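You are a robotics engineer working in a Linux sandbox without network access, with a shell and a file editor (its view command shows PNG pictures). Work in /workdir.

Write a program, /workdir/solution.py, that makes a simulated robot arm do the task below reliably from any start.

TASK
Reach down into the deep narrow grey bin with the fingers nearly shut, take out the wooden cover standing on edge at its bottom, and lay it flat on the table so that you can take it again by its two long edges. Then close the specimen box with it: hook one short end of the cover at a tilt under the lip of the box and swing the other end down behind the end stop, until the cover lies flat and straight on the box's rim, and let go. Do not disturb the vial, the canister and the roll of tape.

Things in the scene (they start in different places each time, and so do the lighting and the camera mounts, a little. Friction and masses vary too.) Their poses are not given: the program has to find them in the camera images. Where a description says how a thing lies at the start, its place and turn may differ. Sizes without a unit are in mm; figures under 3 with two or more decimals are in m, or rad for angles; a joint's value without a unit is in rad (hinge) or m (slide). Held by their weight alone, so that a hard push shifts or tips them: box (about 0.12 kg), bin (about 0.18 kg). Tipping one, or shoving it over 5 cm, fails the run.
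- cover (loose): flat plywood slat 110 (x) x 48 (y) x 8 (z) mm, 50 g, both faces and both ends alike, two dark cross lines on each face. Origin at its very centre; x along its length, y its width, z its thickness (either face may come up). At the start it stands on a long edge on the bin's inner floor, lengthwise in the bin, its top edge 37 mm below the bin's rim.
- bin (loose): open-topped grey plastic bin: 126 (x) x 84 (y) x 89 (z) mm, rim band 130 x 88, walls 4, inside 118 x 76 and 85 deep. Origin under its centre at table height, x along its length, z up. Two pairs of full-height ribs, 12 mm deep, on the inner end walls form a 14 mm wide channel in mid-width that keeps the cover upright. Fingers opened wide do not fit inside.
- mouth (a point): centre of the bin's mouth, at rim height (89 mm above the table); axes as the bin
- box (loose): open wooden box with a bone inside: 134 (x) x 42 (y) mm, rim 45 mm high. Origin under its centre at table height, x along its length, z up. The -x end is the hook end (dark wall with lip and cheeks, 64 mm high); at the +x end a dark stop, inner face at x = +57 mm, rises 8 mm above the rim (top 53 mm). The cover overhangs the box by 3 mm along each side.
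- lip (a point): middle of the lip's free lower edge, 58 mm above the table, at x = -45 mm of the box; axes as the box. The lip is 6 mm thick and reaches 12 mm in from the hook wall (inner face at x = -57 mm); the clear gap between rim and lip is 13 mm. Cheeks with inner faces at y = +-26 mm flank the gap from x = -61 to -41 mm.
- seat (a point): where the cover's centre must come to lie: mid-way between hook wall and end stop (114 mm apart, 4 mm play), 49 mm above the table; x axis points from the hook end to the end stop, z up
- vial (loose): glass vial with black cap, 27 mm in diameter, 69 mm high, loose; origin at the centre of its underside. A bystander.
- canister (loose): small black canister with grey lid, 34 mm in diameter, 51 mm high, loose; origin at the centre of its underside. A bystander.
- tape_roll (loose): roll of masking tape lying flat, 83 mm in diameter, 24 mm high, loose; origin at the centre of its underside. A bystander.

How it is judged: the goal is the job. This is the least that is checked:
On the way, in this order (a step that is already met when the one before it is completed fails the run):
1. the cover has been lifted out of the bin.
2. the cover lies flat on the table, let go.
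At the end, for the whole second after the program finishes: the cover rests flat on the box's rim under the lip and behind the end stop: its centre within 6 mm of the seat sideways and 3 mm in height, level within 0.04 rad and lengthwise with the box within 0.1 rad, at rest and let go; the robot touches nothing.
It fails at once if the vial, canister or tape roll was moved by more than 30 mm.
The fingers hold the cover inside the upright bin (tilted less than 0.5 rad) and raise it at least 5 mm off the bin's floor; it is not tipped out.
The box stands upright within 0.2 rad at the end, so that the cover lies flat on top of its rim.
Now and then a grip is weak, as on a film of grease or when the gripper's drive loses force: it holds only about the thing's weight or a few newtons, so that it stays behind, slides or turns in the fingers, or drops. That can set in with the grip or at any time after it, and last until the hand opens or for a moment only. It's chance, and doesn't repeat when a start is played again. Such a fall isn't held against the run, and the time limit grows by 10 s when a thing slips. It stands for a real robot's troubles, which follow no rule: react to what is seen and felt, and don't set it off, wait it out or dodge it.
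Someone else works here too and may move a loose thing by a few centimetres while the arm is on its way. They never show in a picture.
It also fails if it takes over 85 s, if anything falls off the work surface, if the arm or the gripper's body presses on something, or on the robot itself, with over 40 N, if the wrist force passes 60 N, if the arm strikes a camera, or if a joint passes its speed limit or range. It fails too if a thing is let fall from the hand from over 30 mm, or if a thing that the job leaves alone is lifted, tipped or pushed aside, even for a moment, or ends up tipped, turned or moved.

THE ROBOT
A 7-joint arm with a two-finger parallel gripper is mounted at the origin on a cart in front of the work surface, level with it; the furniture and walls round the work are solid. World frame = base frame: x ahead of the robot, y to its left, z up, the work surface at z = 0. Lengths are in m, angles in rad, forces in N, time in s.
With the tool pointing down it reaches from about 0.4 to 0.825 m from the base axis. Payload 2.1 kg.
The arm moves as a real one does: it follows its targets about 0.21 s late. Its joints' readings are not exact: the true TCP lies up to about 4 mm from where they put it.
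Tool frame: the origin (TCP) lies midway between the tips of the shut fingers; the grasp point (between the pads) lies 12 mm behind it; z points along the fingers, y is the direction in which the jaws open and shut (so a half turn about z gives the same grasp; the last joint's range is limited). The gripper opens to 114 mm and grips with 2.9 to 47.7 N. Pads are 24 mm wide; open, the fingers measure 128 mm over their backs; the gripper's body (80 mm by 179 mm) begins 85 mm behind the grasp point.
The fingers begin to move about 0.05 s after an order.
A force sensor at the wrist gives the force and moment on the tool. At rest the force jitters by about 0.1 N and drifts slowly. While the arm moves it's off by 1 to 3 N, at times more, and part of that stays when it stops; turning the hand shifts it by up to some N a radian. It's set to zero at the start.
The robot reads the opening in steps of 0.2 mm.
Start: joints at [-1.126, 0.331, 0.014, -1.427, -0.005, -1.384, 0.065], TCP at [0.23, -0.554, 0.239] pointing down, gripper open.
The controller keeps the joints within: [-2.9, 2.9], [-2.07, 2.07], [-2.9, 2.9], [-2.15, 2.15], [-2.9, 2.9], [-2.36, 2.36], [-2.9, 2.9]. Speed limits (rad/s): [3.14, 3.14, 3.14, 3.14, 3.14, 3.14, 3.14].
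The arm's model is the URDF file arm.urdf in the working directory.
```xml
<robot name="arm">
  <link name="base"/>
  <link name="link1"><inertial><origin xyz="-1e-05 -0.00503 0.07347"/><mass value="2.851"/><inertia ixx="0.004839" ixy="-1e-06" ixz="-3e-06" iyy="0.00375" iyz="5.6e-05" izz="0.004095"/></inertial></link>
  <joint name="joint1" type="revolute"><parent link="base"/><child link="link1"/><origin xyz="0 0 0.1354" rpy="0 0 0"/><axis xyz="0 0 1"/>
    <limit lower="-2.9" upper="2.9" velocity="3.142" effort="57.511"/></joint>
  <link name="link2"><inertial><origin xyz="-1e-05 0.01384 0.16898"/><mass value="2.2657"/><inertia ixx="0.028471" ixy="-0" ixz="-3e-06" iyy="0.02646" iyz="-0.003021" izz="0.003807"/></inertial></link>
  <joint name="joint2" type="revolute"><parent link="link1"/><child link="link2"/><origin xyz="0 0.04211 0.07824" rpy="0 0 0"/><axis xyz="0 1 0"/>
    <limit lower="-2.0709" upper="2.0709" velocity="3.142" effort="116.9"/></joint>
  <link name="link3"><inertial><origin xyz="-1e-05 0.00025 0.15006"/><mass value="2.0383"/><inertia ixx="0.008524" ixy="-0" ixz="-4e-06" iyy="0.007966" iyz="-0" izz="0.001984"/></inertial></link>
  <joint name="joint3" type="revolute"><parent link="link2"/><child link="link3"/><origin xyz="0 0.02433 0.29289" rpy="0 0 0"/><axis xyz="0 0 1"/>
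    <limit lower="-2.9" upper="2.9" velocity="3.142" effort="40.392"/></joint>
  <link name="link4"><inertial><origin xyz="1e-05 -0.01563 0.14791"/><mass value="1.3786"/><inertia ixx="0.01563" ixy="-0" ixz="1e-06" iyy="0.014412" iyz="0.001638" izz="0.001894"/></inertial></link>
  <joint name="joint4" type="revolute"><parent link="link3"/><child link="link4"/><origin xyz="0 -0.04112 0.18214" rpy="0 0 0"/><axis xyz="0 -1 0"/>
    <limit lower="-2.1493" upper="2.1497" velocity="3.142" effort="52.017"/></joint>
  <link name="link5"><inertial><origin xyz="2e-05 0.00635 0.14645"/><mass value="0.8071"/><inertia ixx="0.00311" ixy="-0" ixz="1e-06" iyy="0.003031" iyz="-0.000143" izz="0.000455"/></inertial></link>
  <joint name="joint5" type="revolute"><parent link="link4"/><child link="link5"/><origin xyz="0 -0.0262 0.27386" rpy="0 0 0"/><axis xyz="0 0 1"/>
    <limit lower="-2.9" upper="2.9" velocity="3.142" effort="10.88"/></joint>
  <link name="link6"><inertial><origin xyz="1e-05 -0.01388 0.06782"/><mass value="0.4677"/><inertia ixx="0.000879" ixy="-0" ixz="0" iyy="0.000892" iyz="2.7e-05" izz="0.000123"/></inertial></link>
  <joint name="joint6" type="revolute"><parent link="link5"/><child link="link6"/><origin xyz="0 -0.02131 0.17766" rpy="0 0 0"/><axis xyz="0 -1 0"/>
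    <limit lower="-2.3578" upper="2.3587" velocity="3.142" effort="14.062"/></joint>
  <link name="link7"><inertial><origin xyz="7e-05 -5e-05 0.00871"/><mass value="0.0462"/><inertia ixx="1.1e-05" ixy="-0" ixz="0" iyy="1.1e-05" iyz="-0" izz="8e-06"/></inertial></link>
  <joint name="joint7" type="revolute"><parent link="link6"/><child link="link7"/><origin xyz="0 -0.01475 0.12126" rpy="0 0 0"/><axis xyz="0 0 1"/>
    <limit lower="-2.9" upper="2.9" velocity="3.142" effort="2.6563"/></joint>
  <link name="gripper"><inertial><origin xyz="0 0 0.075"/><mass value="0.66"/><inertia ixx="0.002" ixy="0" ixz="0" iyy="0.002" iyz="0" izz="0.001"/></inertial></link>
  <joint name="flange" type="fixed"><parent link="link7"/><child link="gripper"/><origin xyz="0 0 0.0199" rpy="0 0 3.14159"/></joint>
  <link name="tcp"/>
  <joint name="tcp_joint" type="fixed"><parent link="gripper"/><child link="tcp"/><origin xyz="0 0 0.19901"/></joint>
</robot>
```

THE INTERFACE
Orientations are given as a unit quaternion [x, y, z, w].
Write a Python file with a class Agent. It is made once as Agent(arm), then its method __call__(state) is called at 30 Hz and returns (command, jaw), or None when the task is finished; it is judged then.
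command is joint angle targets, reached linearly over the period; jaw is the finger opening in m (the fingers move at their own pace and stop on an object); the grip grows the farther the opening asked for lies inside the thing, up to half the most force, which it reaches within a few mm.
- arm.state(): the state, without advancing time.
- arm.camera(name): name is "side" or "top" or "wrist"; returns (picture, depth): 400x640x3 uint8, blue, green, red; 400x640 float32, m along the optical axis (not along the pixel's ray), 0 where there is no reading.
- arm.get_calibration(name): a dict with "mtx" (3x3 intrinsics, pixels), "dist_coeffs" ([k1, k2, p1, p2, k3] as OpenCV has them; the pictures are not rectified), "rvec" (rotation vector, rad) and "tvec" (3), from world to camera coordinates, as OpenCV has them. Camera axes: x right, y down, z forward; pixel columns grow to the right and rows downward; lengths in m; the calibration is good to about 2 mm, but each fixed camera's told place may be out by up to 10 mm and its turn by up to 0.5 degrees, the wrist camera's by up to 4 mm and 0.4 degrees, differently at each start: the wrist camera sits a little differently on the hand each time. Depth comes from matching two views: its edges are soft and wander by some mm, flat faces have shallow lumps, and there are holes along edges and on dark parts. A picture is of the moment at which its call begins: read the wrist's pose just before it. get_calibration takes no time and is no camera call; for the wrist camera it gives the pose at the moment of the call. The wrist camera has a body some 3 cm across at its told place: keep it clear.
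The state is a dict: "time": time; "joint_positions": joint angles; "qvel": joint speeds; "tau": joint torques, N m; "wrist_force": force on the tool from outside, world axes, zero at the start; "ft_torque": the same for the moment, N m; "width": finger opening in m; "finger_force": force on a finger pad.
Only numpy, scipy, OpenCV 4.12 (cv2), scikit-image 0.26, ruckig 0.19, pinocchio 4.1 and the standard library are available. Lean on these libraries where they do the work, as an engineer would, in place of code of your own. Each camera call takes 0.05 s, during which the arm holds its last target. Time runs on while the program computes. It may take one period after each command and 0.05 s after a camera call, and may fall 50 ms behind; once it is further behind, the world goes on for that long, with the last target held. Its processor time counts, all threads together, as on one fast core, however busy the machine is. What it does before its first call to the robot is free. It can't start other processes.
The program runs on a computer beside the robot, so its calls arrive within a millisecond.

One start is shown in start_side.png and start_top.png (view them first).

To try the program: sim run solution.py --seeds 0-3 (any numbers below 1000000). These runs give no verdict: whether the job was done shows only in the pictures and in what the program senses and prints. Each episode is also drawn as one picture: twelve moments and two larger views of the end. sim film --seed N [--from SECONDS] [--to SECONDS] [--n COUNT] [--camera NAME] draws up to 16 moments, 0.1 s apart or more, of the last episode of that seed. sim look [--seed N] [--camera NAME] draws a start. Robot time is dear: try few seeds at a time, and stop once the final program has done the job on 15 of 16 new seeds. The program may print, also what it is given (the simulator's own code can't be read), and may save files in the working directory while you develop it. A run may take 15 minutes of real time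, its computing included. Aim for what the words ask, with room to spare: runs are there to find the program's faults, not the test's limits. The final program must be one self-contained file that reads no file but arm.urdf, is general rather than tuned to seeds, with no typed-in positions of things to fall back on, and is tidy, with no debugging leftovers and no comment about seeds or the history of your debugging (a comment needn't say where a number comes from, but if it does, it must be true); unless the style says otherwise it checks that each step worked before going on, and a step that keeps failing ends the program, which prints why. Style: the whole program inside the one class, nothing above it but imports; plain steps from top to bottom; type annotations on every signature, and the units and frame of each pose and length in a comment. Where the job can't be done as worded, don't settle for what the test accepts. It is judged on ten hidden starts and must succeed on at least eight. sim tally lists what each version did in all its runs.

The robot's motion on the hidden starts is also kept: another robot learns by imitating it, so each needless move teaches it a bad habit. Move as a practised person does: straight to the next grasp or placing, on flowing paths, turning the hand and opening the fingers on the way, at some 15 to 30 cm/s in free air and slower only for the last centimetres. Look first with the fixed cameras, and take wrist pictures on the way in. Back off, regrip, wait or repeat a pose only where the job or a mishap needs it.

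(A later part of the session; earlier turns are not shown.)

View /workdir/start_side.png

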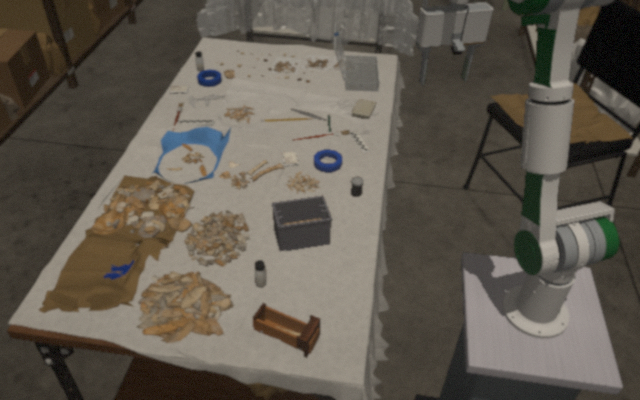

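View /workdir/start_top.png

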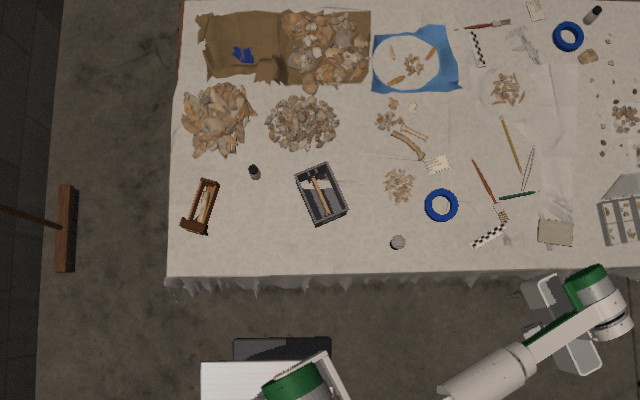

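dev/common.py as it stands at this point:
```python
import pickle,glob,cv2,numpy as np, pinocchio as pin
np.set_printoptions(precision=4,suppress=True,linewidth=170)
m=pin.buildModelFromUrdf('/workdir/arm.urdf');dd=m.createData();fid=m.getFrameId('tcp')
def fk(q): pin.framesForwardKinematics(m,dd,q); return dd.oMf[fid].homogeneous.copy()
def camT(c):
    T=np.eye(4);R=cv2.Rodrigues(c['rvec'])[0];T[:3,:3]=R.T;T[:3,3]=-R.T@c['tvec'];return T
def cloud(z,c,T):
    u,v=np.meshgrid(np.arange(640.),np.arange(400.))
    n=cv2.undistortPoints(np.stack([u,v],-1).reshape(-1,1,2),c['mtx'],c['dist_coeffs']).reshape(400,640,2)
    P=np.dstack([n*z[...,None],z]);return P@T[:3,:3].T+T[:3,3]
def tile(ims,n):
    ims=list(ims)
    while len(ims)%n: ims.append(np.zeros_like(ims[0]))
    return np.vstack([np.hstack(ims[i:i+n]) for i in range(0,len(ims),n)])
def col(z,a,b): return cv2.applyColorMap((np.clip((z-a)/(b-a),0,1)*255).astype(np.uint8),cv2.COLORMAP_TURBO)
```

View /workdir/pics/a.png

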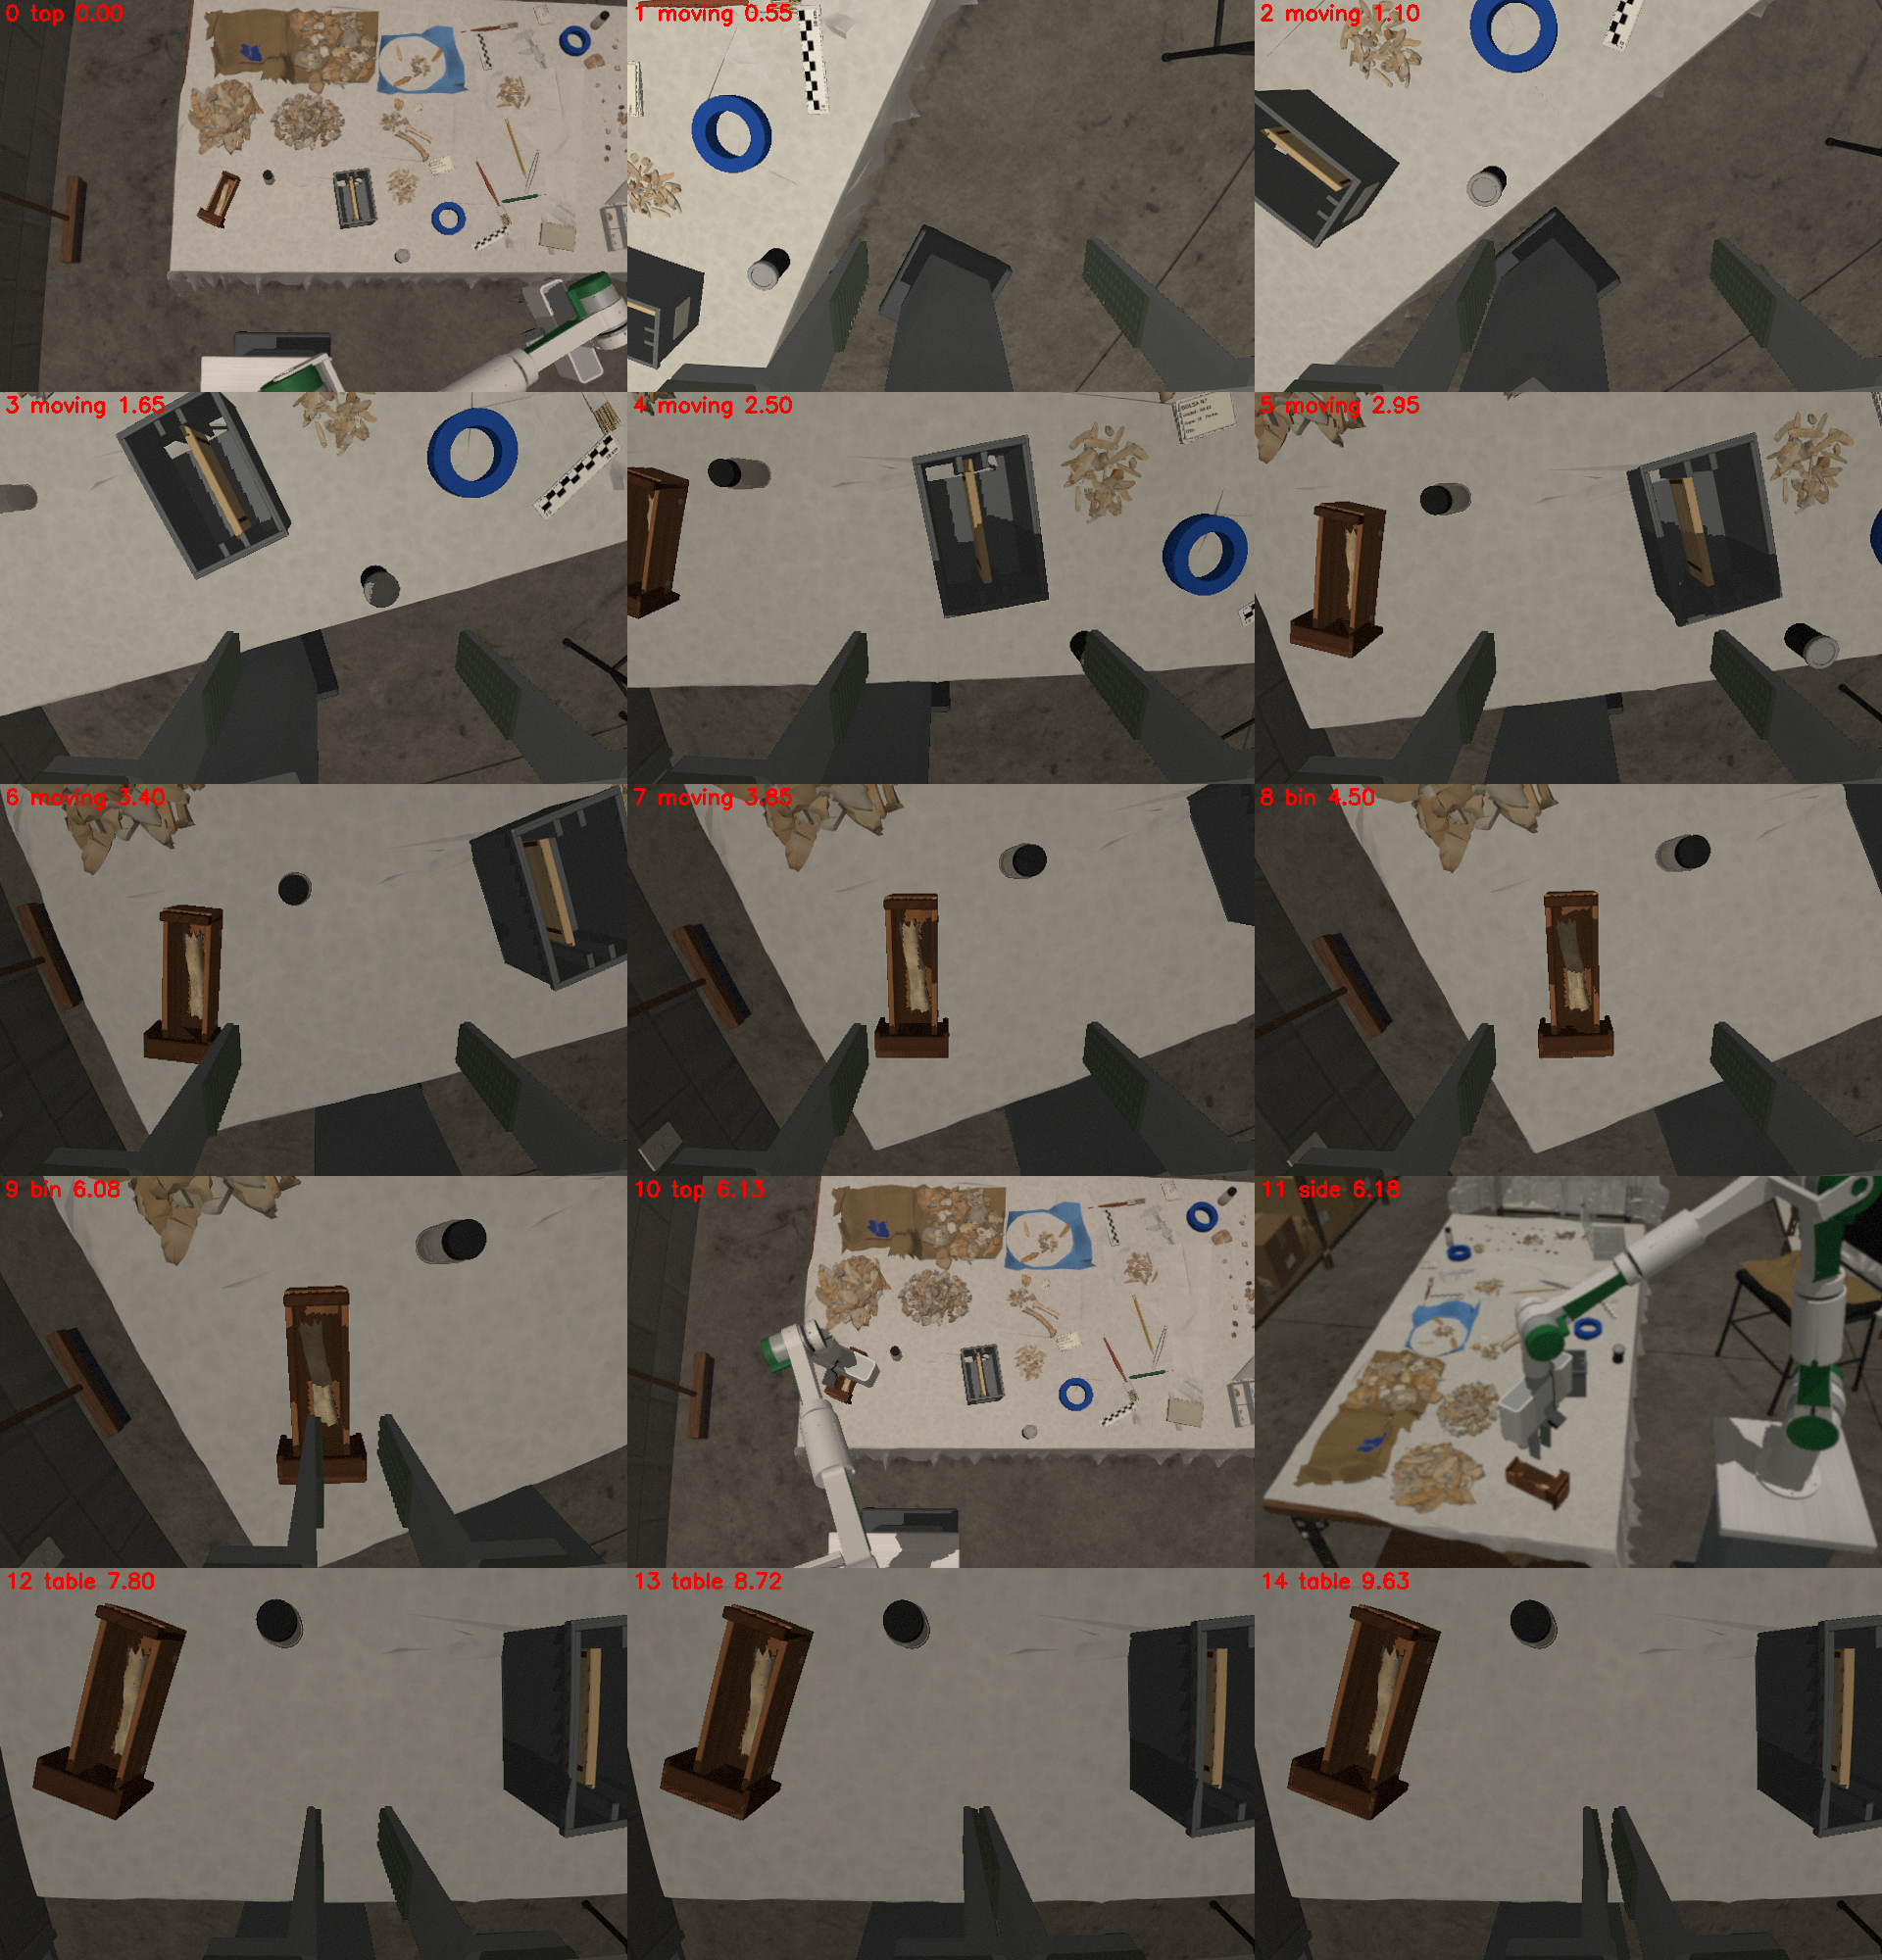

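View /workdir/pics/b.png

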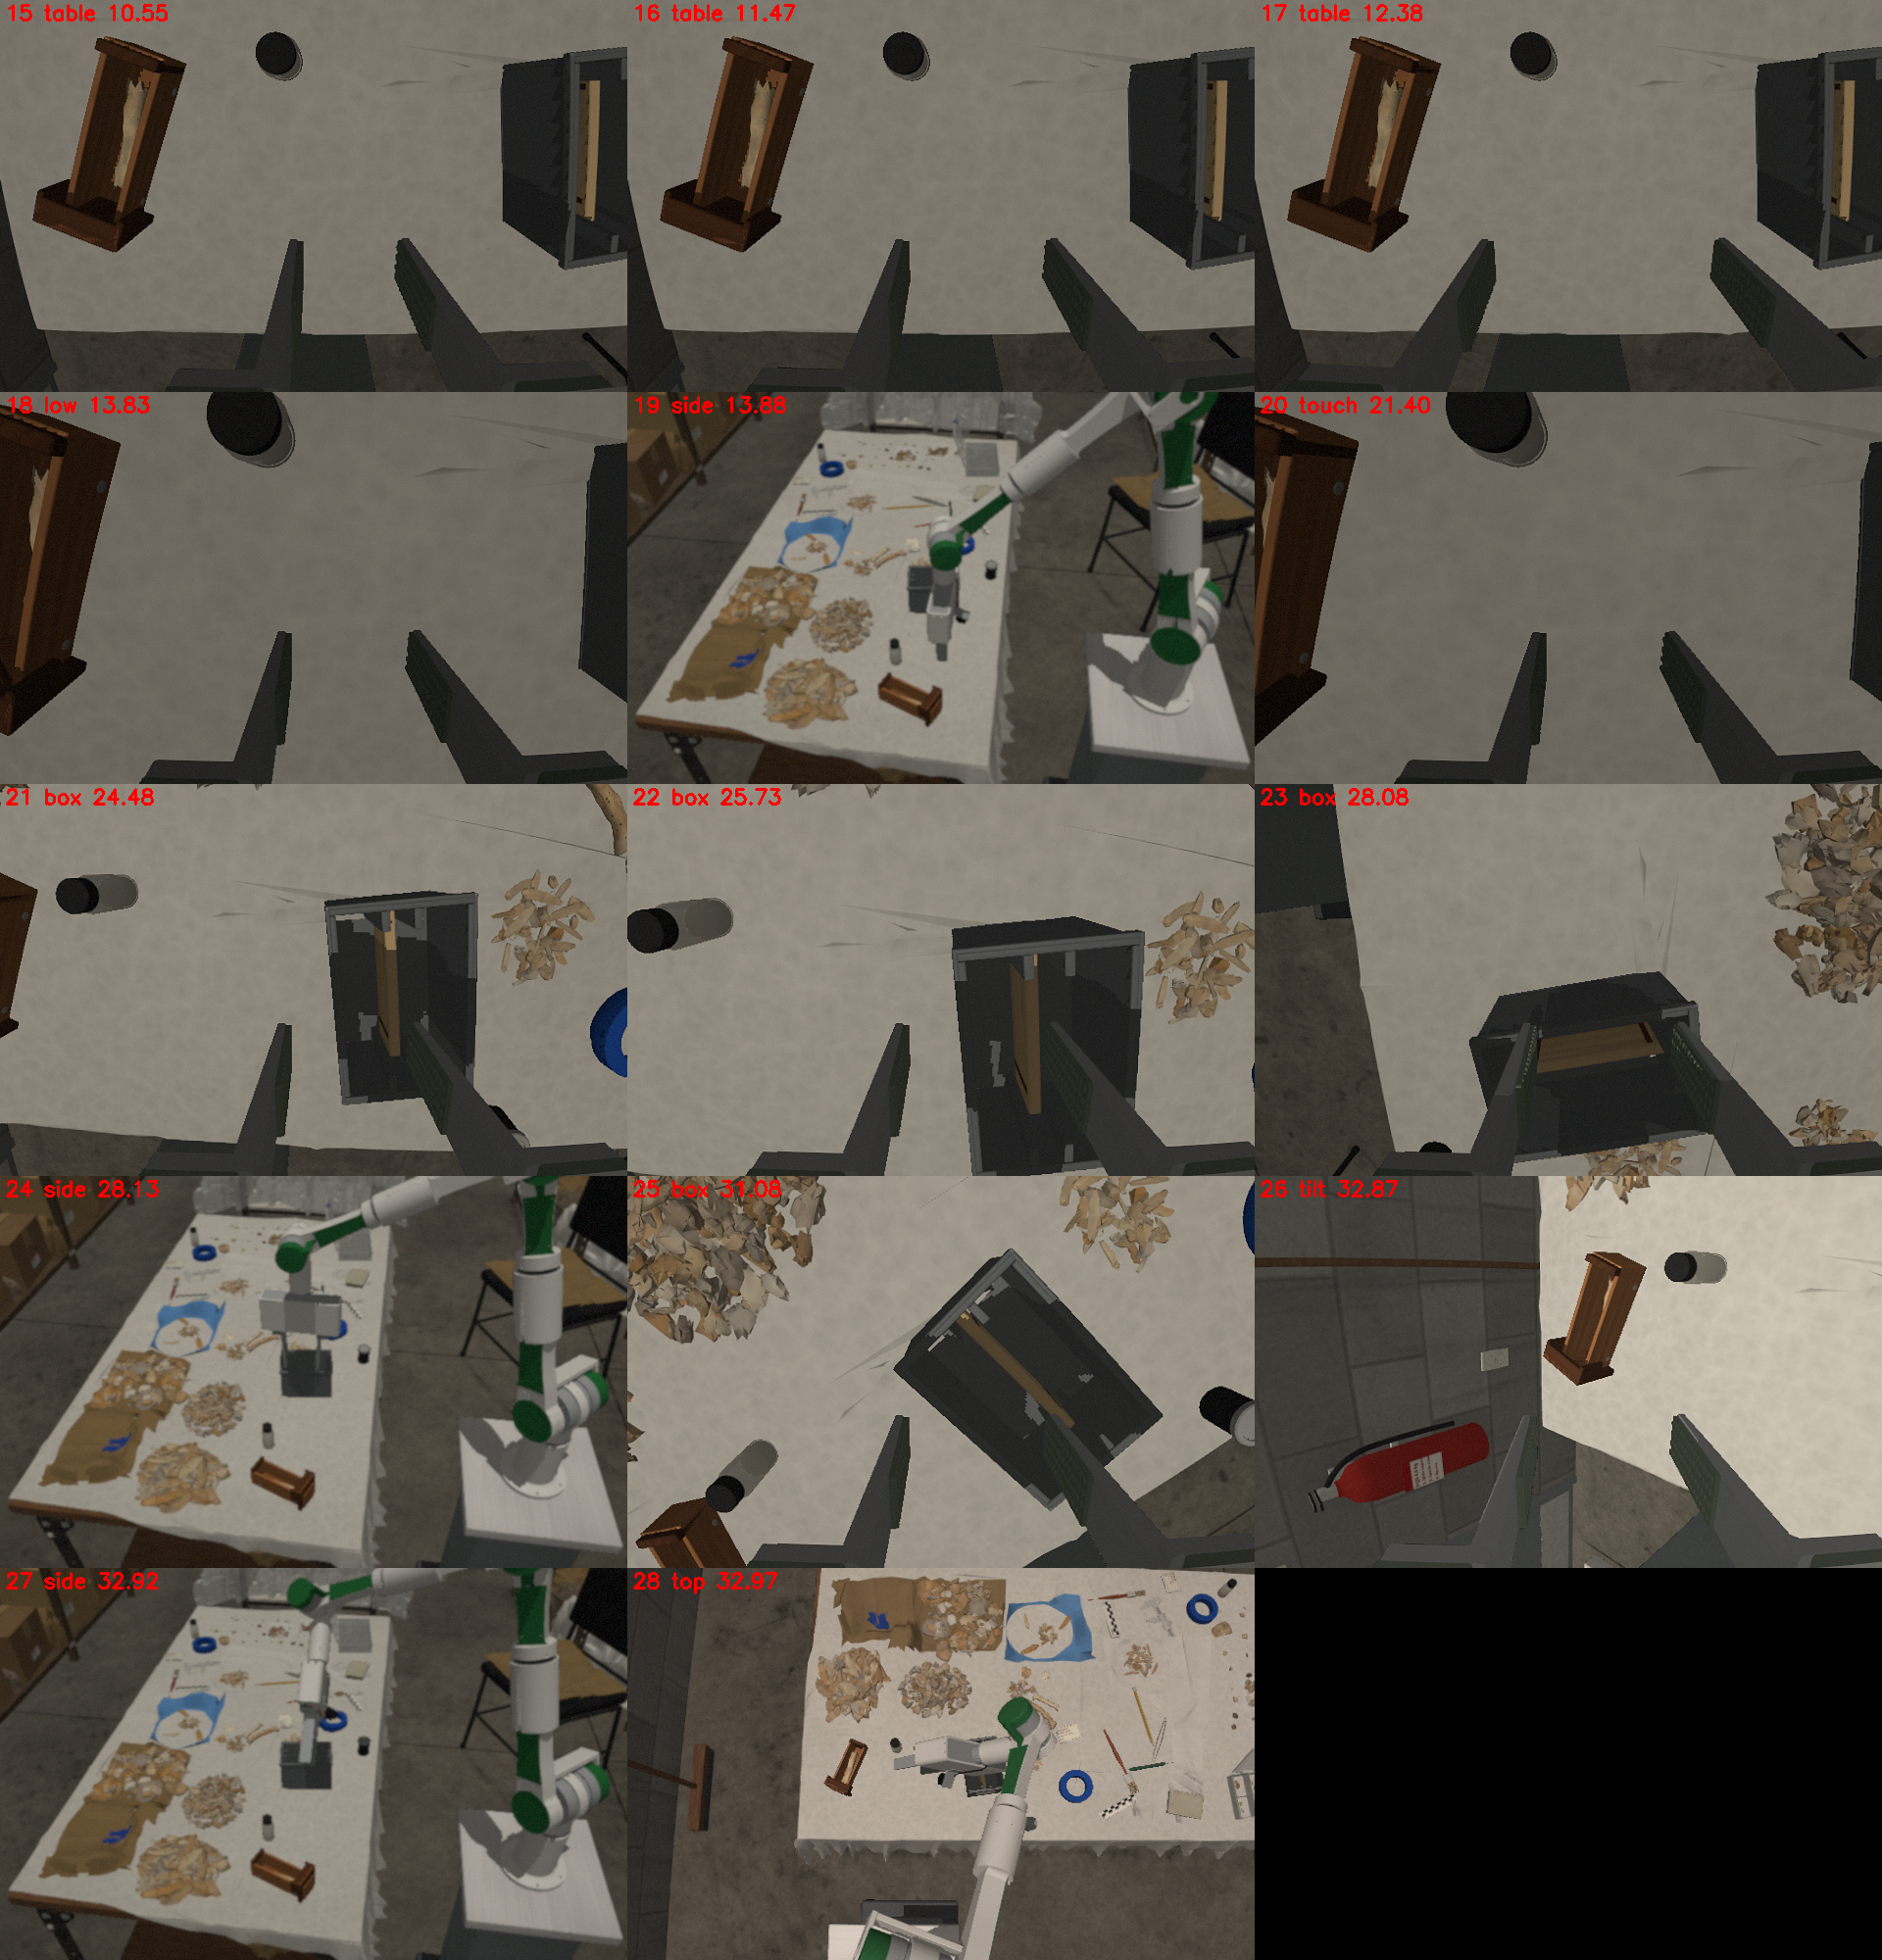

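```bash
cd /workdir; cat > dev/v4.py <<'E'
from common import *
log,pics=pickle.load(open('data/ex.pkl','rb'))
def z(i,x0,y0,x1,y1,f,g=.6):
    im=(255*(pics[i]['im'][y0:y1,x0:x1]/255.)**g).astype(np.uint8)
    return cv2.resize(im,None,fx=f,fy=f,interpolation=cv2.INTER_CUBIC)
cv2.imwrite('pics/a.png',np.vstack([z(17,180,230,560,400,4),z(18,180,230,560,400,4)]))
cv2.imwrite('pics/b.png',np.hstack([z(9,255,100,395,330,5),z(12,20,30,200,260,5)]))
cv2.imwrite('pics/c.png',np.hstack([z(19,270,130,380,290,6),z(24,240,30,380,190,6)]))
E
python3 dev/v4.py
```

View /workdir/pics/a.png

View /workdir/pics/b.png

View /workdir/pics/c.png

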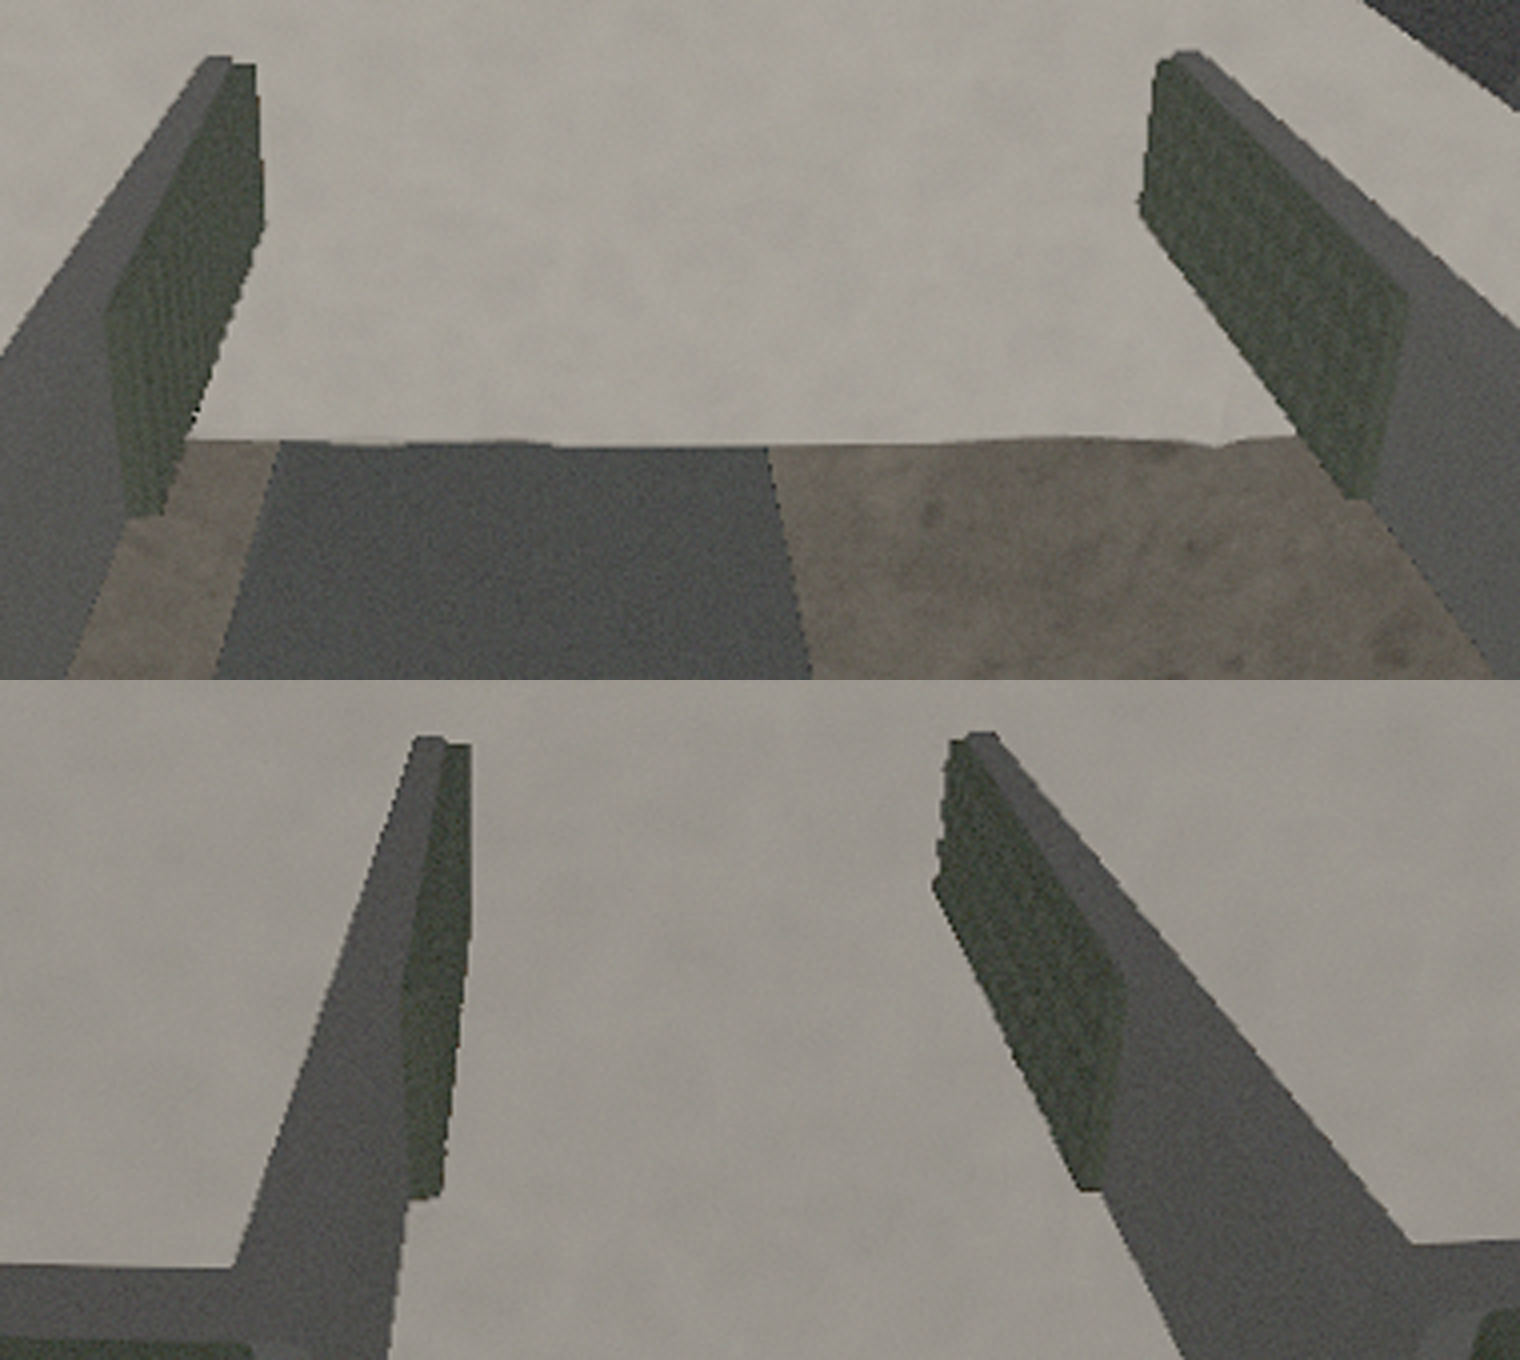

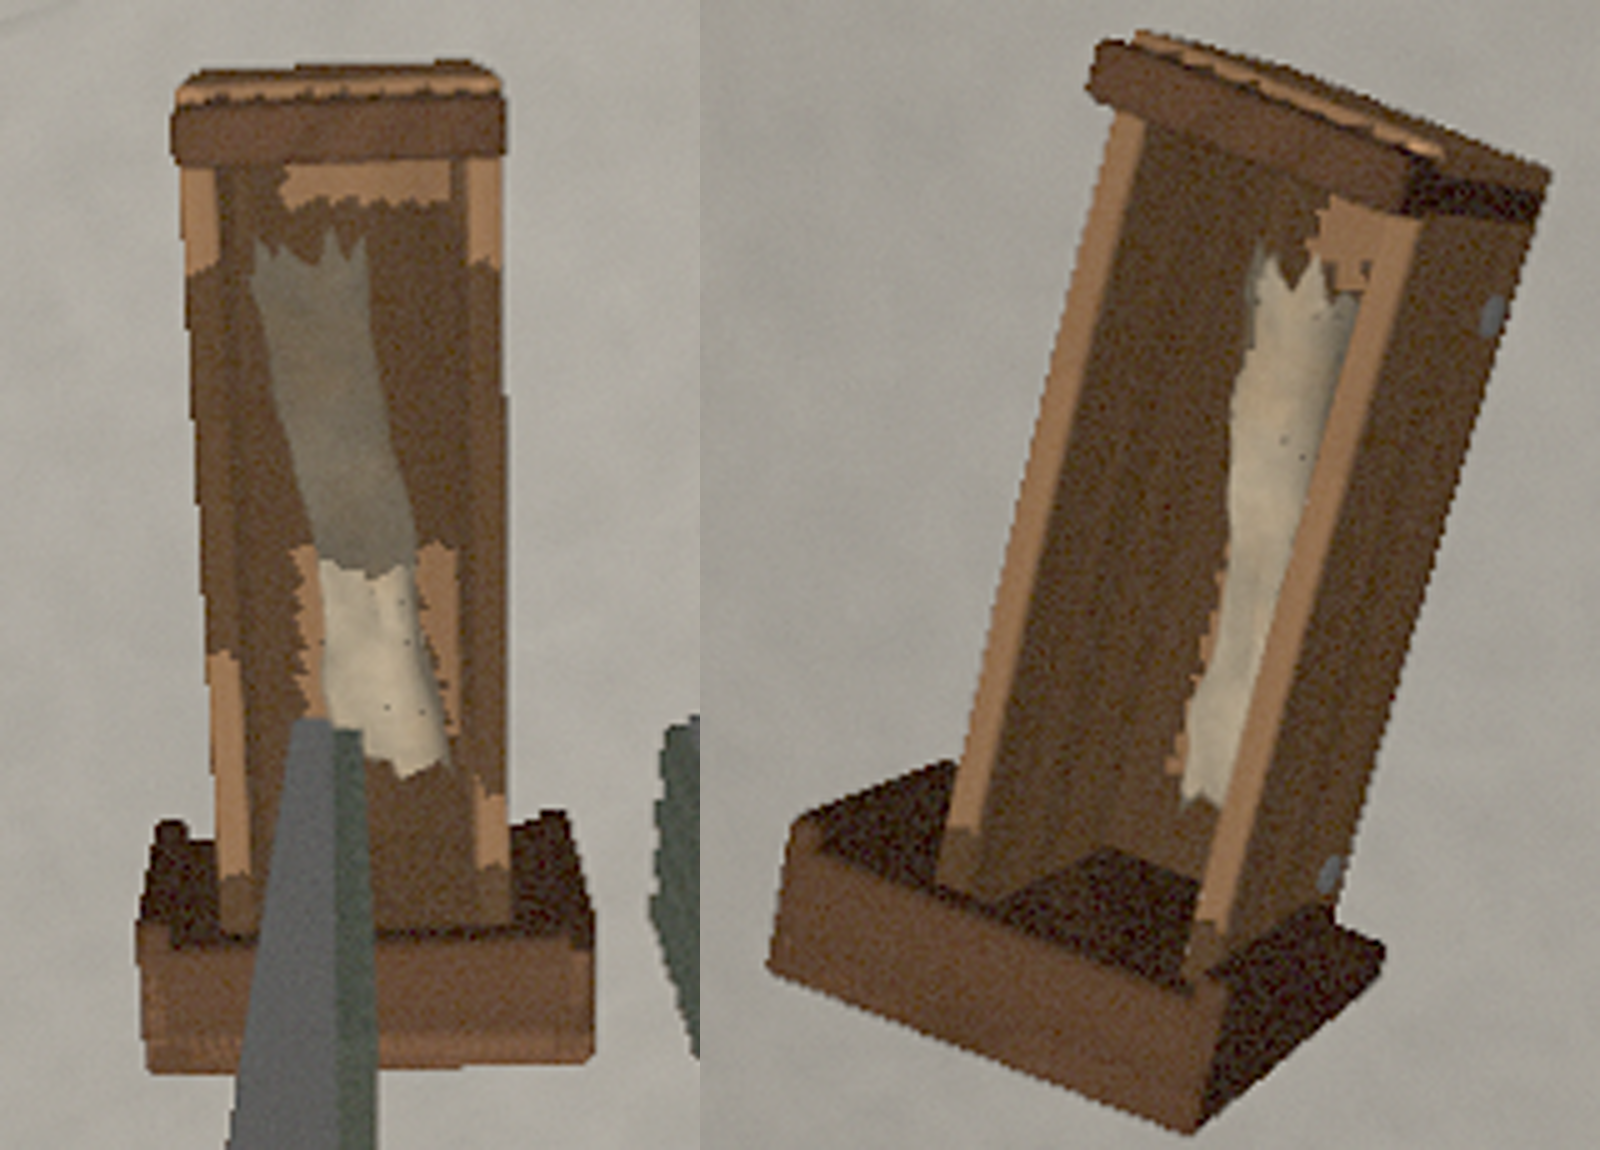

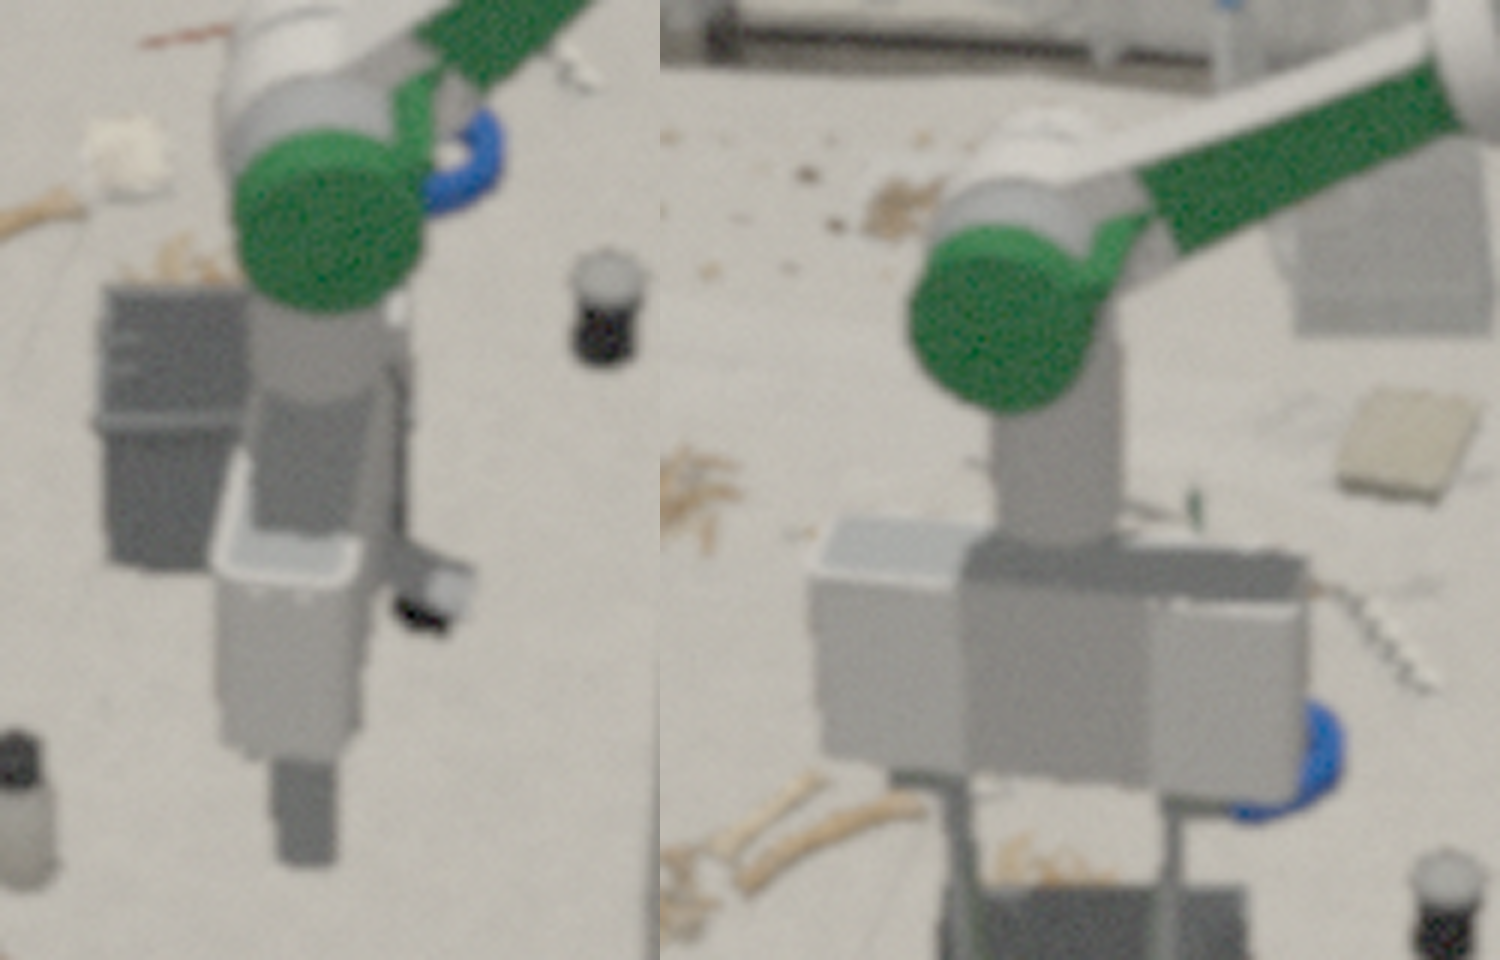

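```bash
cd /workdir; cat > dev/v5.py <<'E'
from common import *
from scipy.optimize import least_squares
log,pics=pickle.load(open('data/ex.pkl','rb'))
c=pics[17]['c'];X0=np.linalg.inv(pics[17]['T'])@camT(c)
def proj(P,X):
    Q=(P-X[:3,3])@X[:3,:3];return cv2.projectPoints(Q,np.zeros(3),np.zeros(3),c['mtx'],c['dist_coeffs'])[0][:,0]
obs=[(17,-1,0,[(207,57),(232,57),(256,65),(265,225),(163,516),(128,518),None]),(17,1,0,[(1200,50),(1176,51),(1157,62),(1139,210),(1347,497),(1365,500),None]),
(18,-1,680,[(415,737),(443,737),(471,745),None,(441,1196),(408,1200),(235,1268)]),(18,1,680,[(996,732),(970,732),(950,741),(933,888),(1080,1190),(1102,1192),(1411,1244)])]
P0=np.array([[12,7,0],[12,3,0],[11,0,0],[-11,0,0],[-11,0,-45],[-11,3,-45],[15,12,-80.]])
def res(x):
    X=X0.copy();X[:3,3]+=x[:3]/1000;X[:3,:3]=cv2.Rodrigues(x[3:6]/1000)[0]@X[:3,:3];P=x[6:].reshape(-1,3);r=[]
    for i,s,oy,pts in obs:
        Q=P/1000;Q[:,1]=s*(Q[:,1]+pics[i]['s']['width']/2);u=proj(Q,X)
        for a,p in zip(u,pts):
            if p: r+=list(a-(np.array([180,230])+(np.array(p)-[0,oy]+.5)/4-.5))
    return np.r_[r,x[:3]/30,x[3:6]/8,(P[2,0]+P[3,0])*3,P[0,2]*3,P[1,2]*3,(P[2,2]-P[3,2])*3,(P[2,1]-P[3,1])*3,(P[3,1]-P[4,1]),(P-P0).ravel()/100]
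o=least_squares(res,np.r_[np.zeros(6),P0.ravel()]);print(o.x[:6]);print(o.x[6:].reshape(-1,3));print(o.fun.round(1))
X=X0.copy();X[:3,3]+=o.x[:3]/1000;X[:3,:3]=cv2.Rodrigues(o.x[3:6]/1000)[0]@X[:3,:3];np.save('data/X0.npy',X)
# finger depth
for i in (17,18):
    P=cloud(pics[i]['z'],c,X)
    for v,u in [(330,440),(360,480),(380,500),(385,200),(360,255),(380,260),(280,485),(290,440)]: print(i,v,u,P[v,u]*1000)
E
python3 dev/v5.py
```

```text
[ 1.7117 -1.7383  0.4801 -6.6875 -0.1408  2.9778]
[[ 10.3914   6.8535   0.0125]
 [ 10.3883   3.5245  -0.012 ]
 [ 10.6179  -0.1834  -3.4597]
 [-10.6179  -0.2103  -3.4463]
 [-11.3331  -0.0918 -60.1357]
 [-13.8222   3.562  -57.5386]
 [  9.4917  11.2705 -93.2875]]
[-0.2 -0.   0.1 -0.   0.1  0.2  0.5 -1.7 -1.   0.   0.6  0.2  0.   0.  -0.2 -0.1  0.1 -0.6 -0.1  0.2  0.   0.1  0.2 -0.1  0.3 -0.1 -0.1 -0.1 -0.2  0.1  0.3  0.4 -0.3
  0.3 -0.   0.1  0.1  0.1  0.2  0.2 -0.3  0.3  0.9  1.5 -0.8 -0.5  0.1 -0.4 -0.  -0.1  0.1 -0.1  0.  -0.8 -0.   0.4 -0.   0.  -0.  -0.   0.1 -0.1 -0.  -0.   0.  -0.
  0.  -0.  -0.  -0.  -0.   0.  -0.  -0.  -0.  -0.  -0.2 -0.   0.  -0.1 -0.1 -0.  -0.1]
17 330 440 [-117.4805   87.6519  106.707 ]
17 360 480 [-815.0171  544.6482  908.274 ]
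17 380 500 [-906.8219  632.5687  906.8061]
17 385 200 [-31.6578 -68.7847 -51.8198]
17 360 255 [  84.326   -18.8372 -178.2481]
17 380 260 [-373.2929 -118.733   333.9765]
17 280 485 [  84.326   -18.8372 -178.2481]
17 290 440 [-78.0611  84.1089 107.8967]
18 330 440 [  84.326   -18.8372 -178.2481]
18 360 480 [  2.3772  32.508  -79.2435]
18 380 500 [  5.7604  32.798  -92.2389]
18 385 200 [  18.0174  -47.3924 -105.9684]
18 360 255 [ 11.1518 -37.3866 -88.3397]
18 380 260 [  15.9526  -33.7627 -101.716 ]
18 280 485 [-16.8941  74.3336  10.2544]
18 290 440 [  7.5261  29.8505 -42.9178]
```

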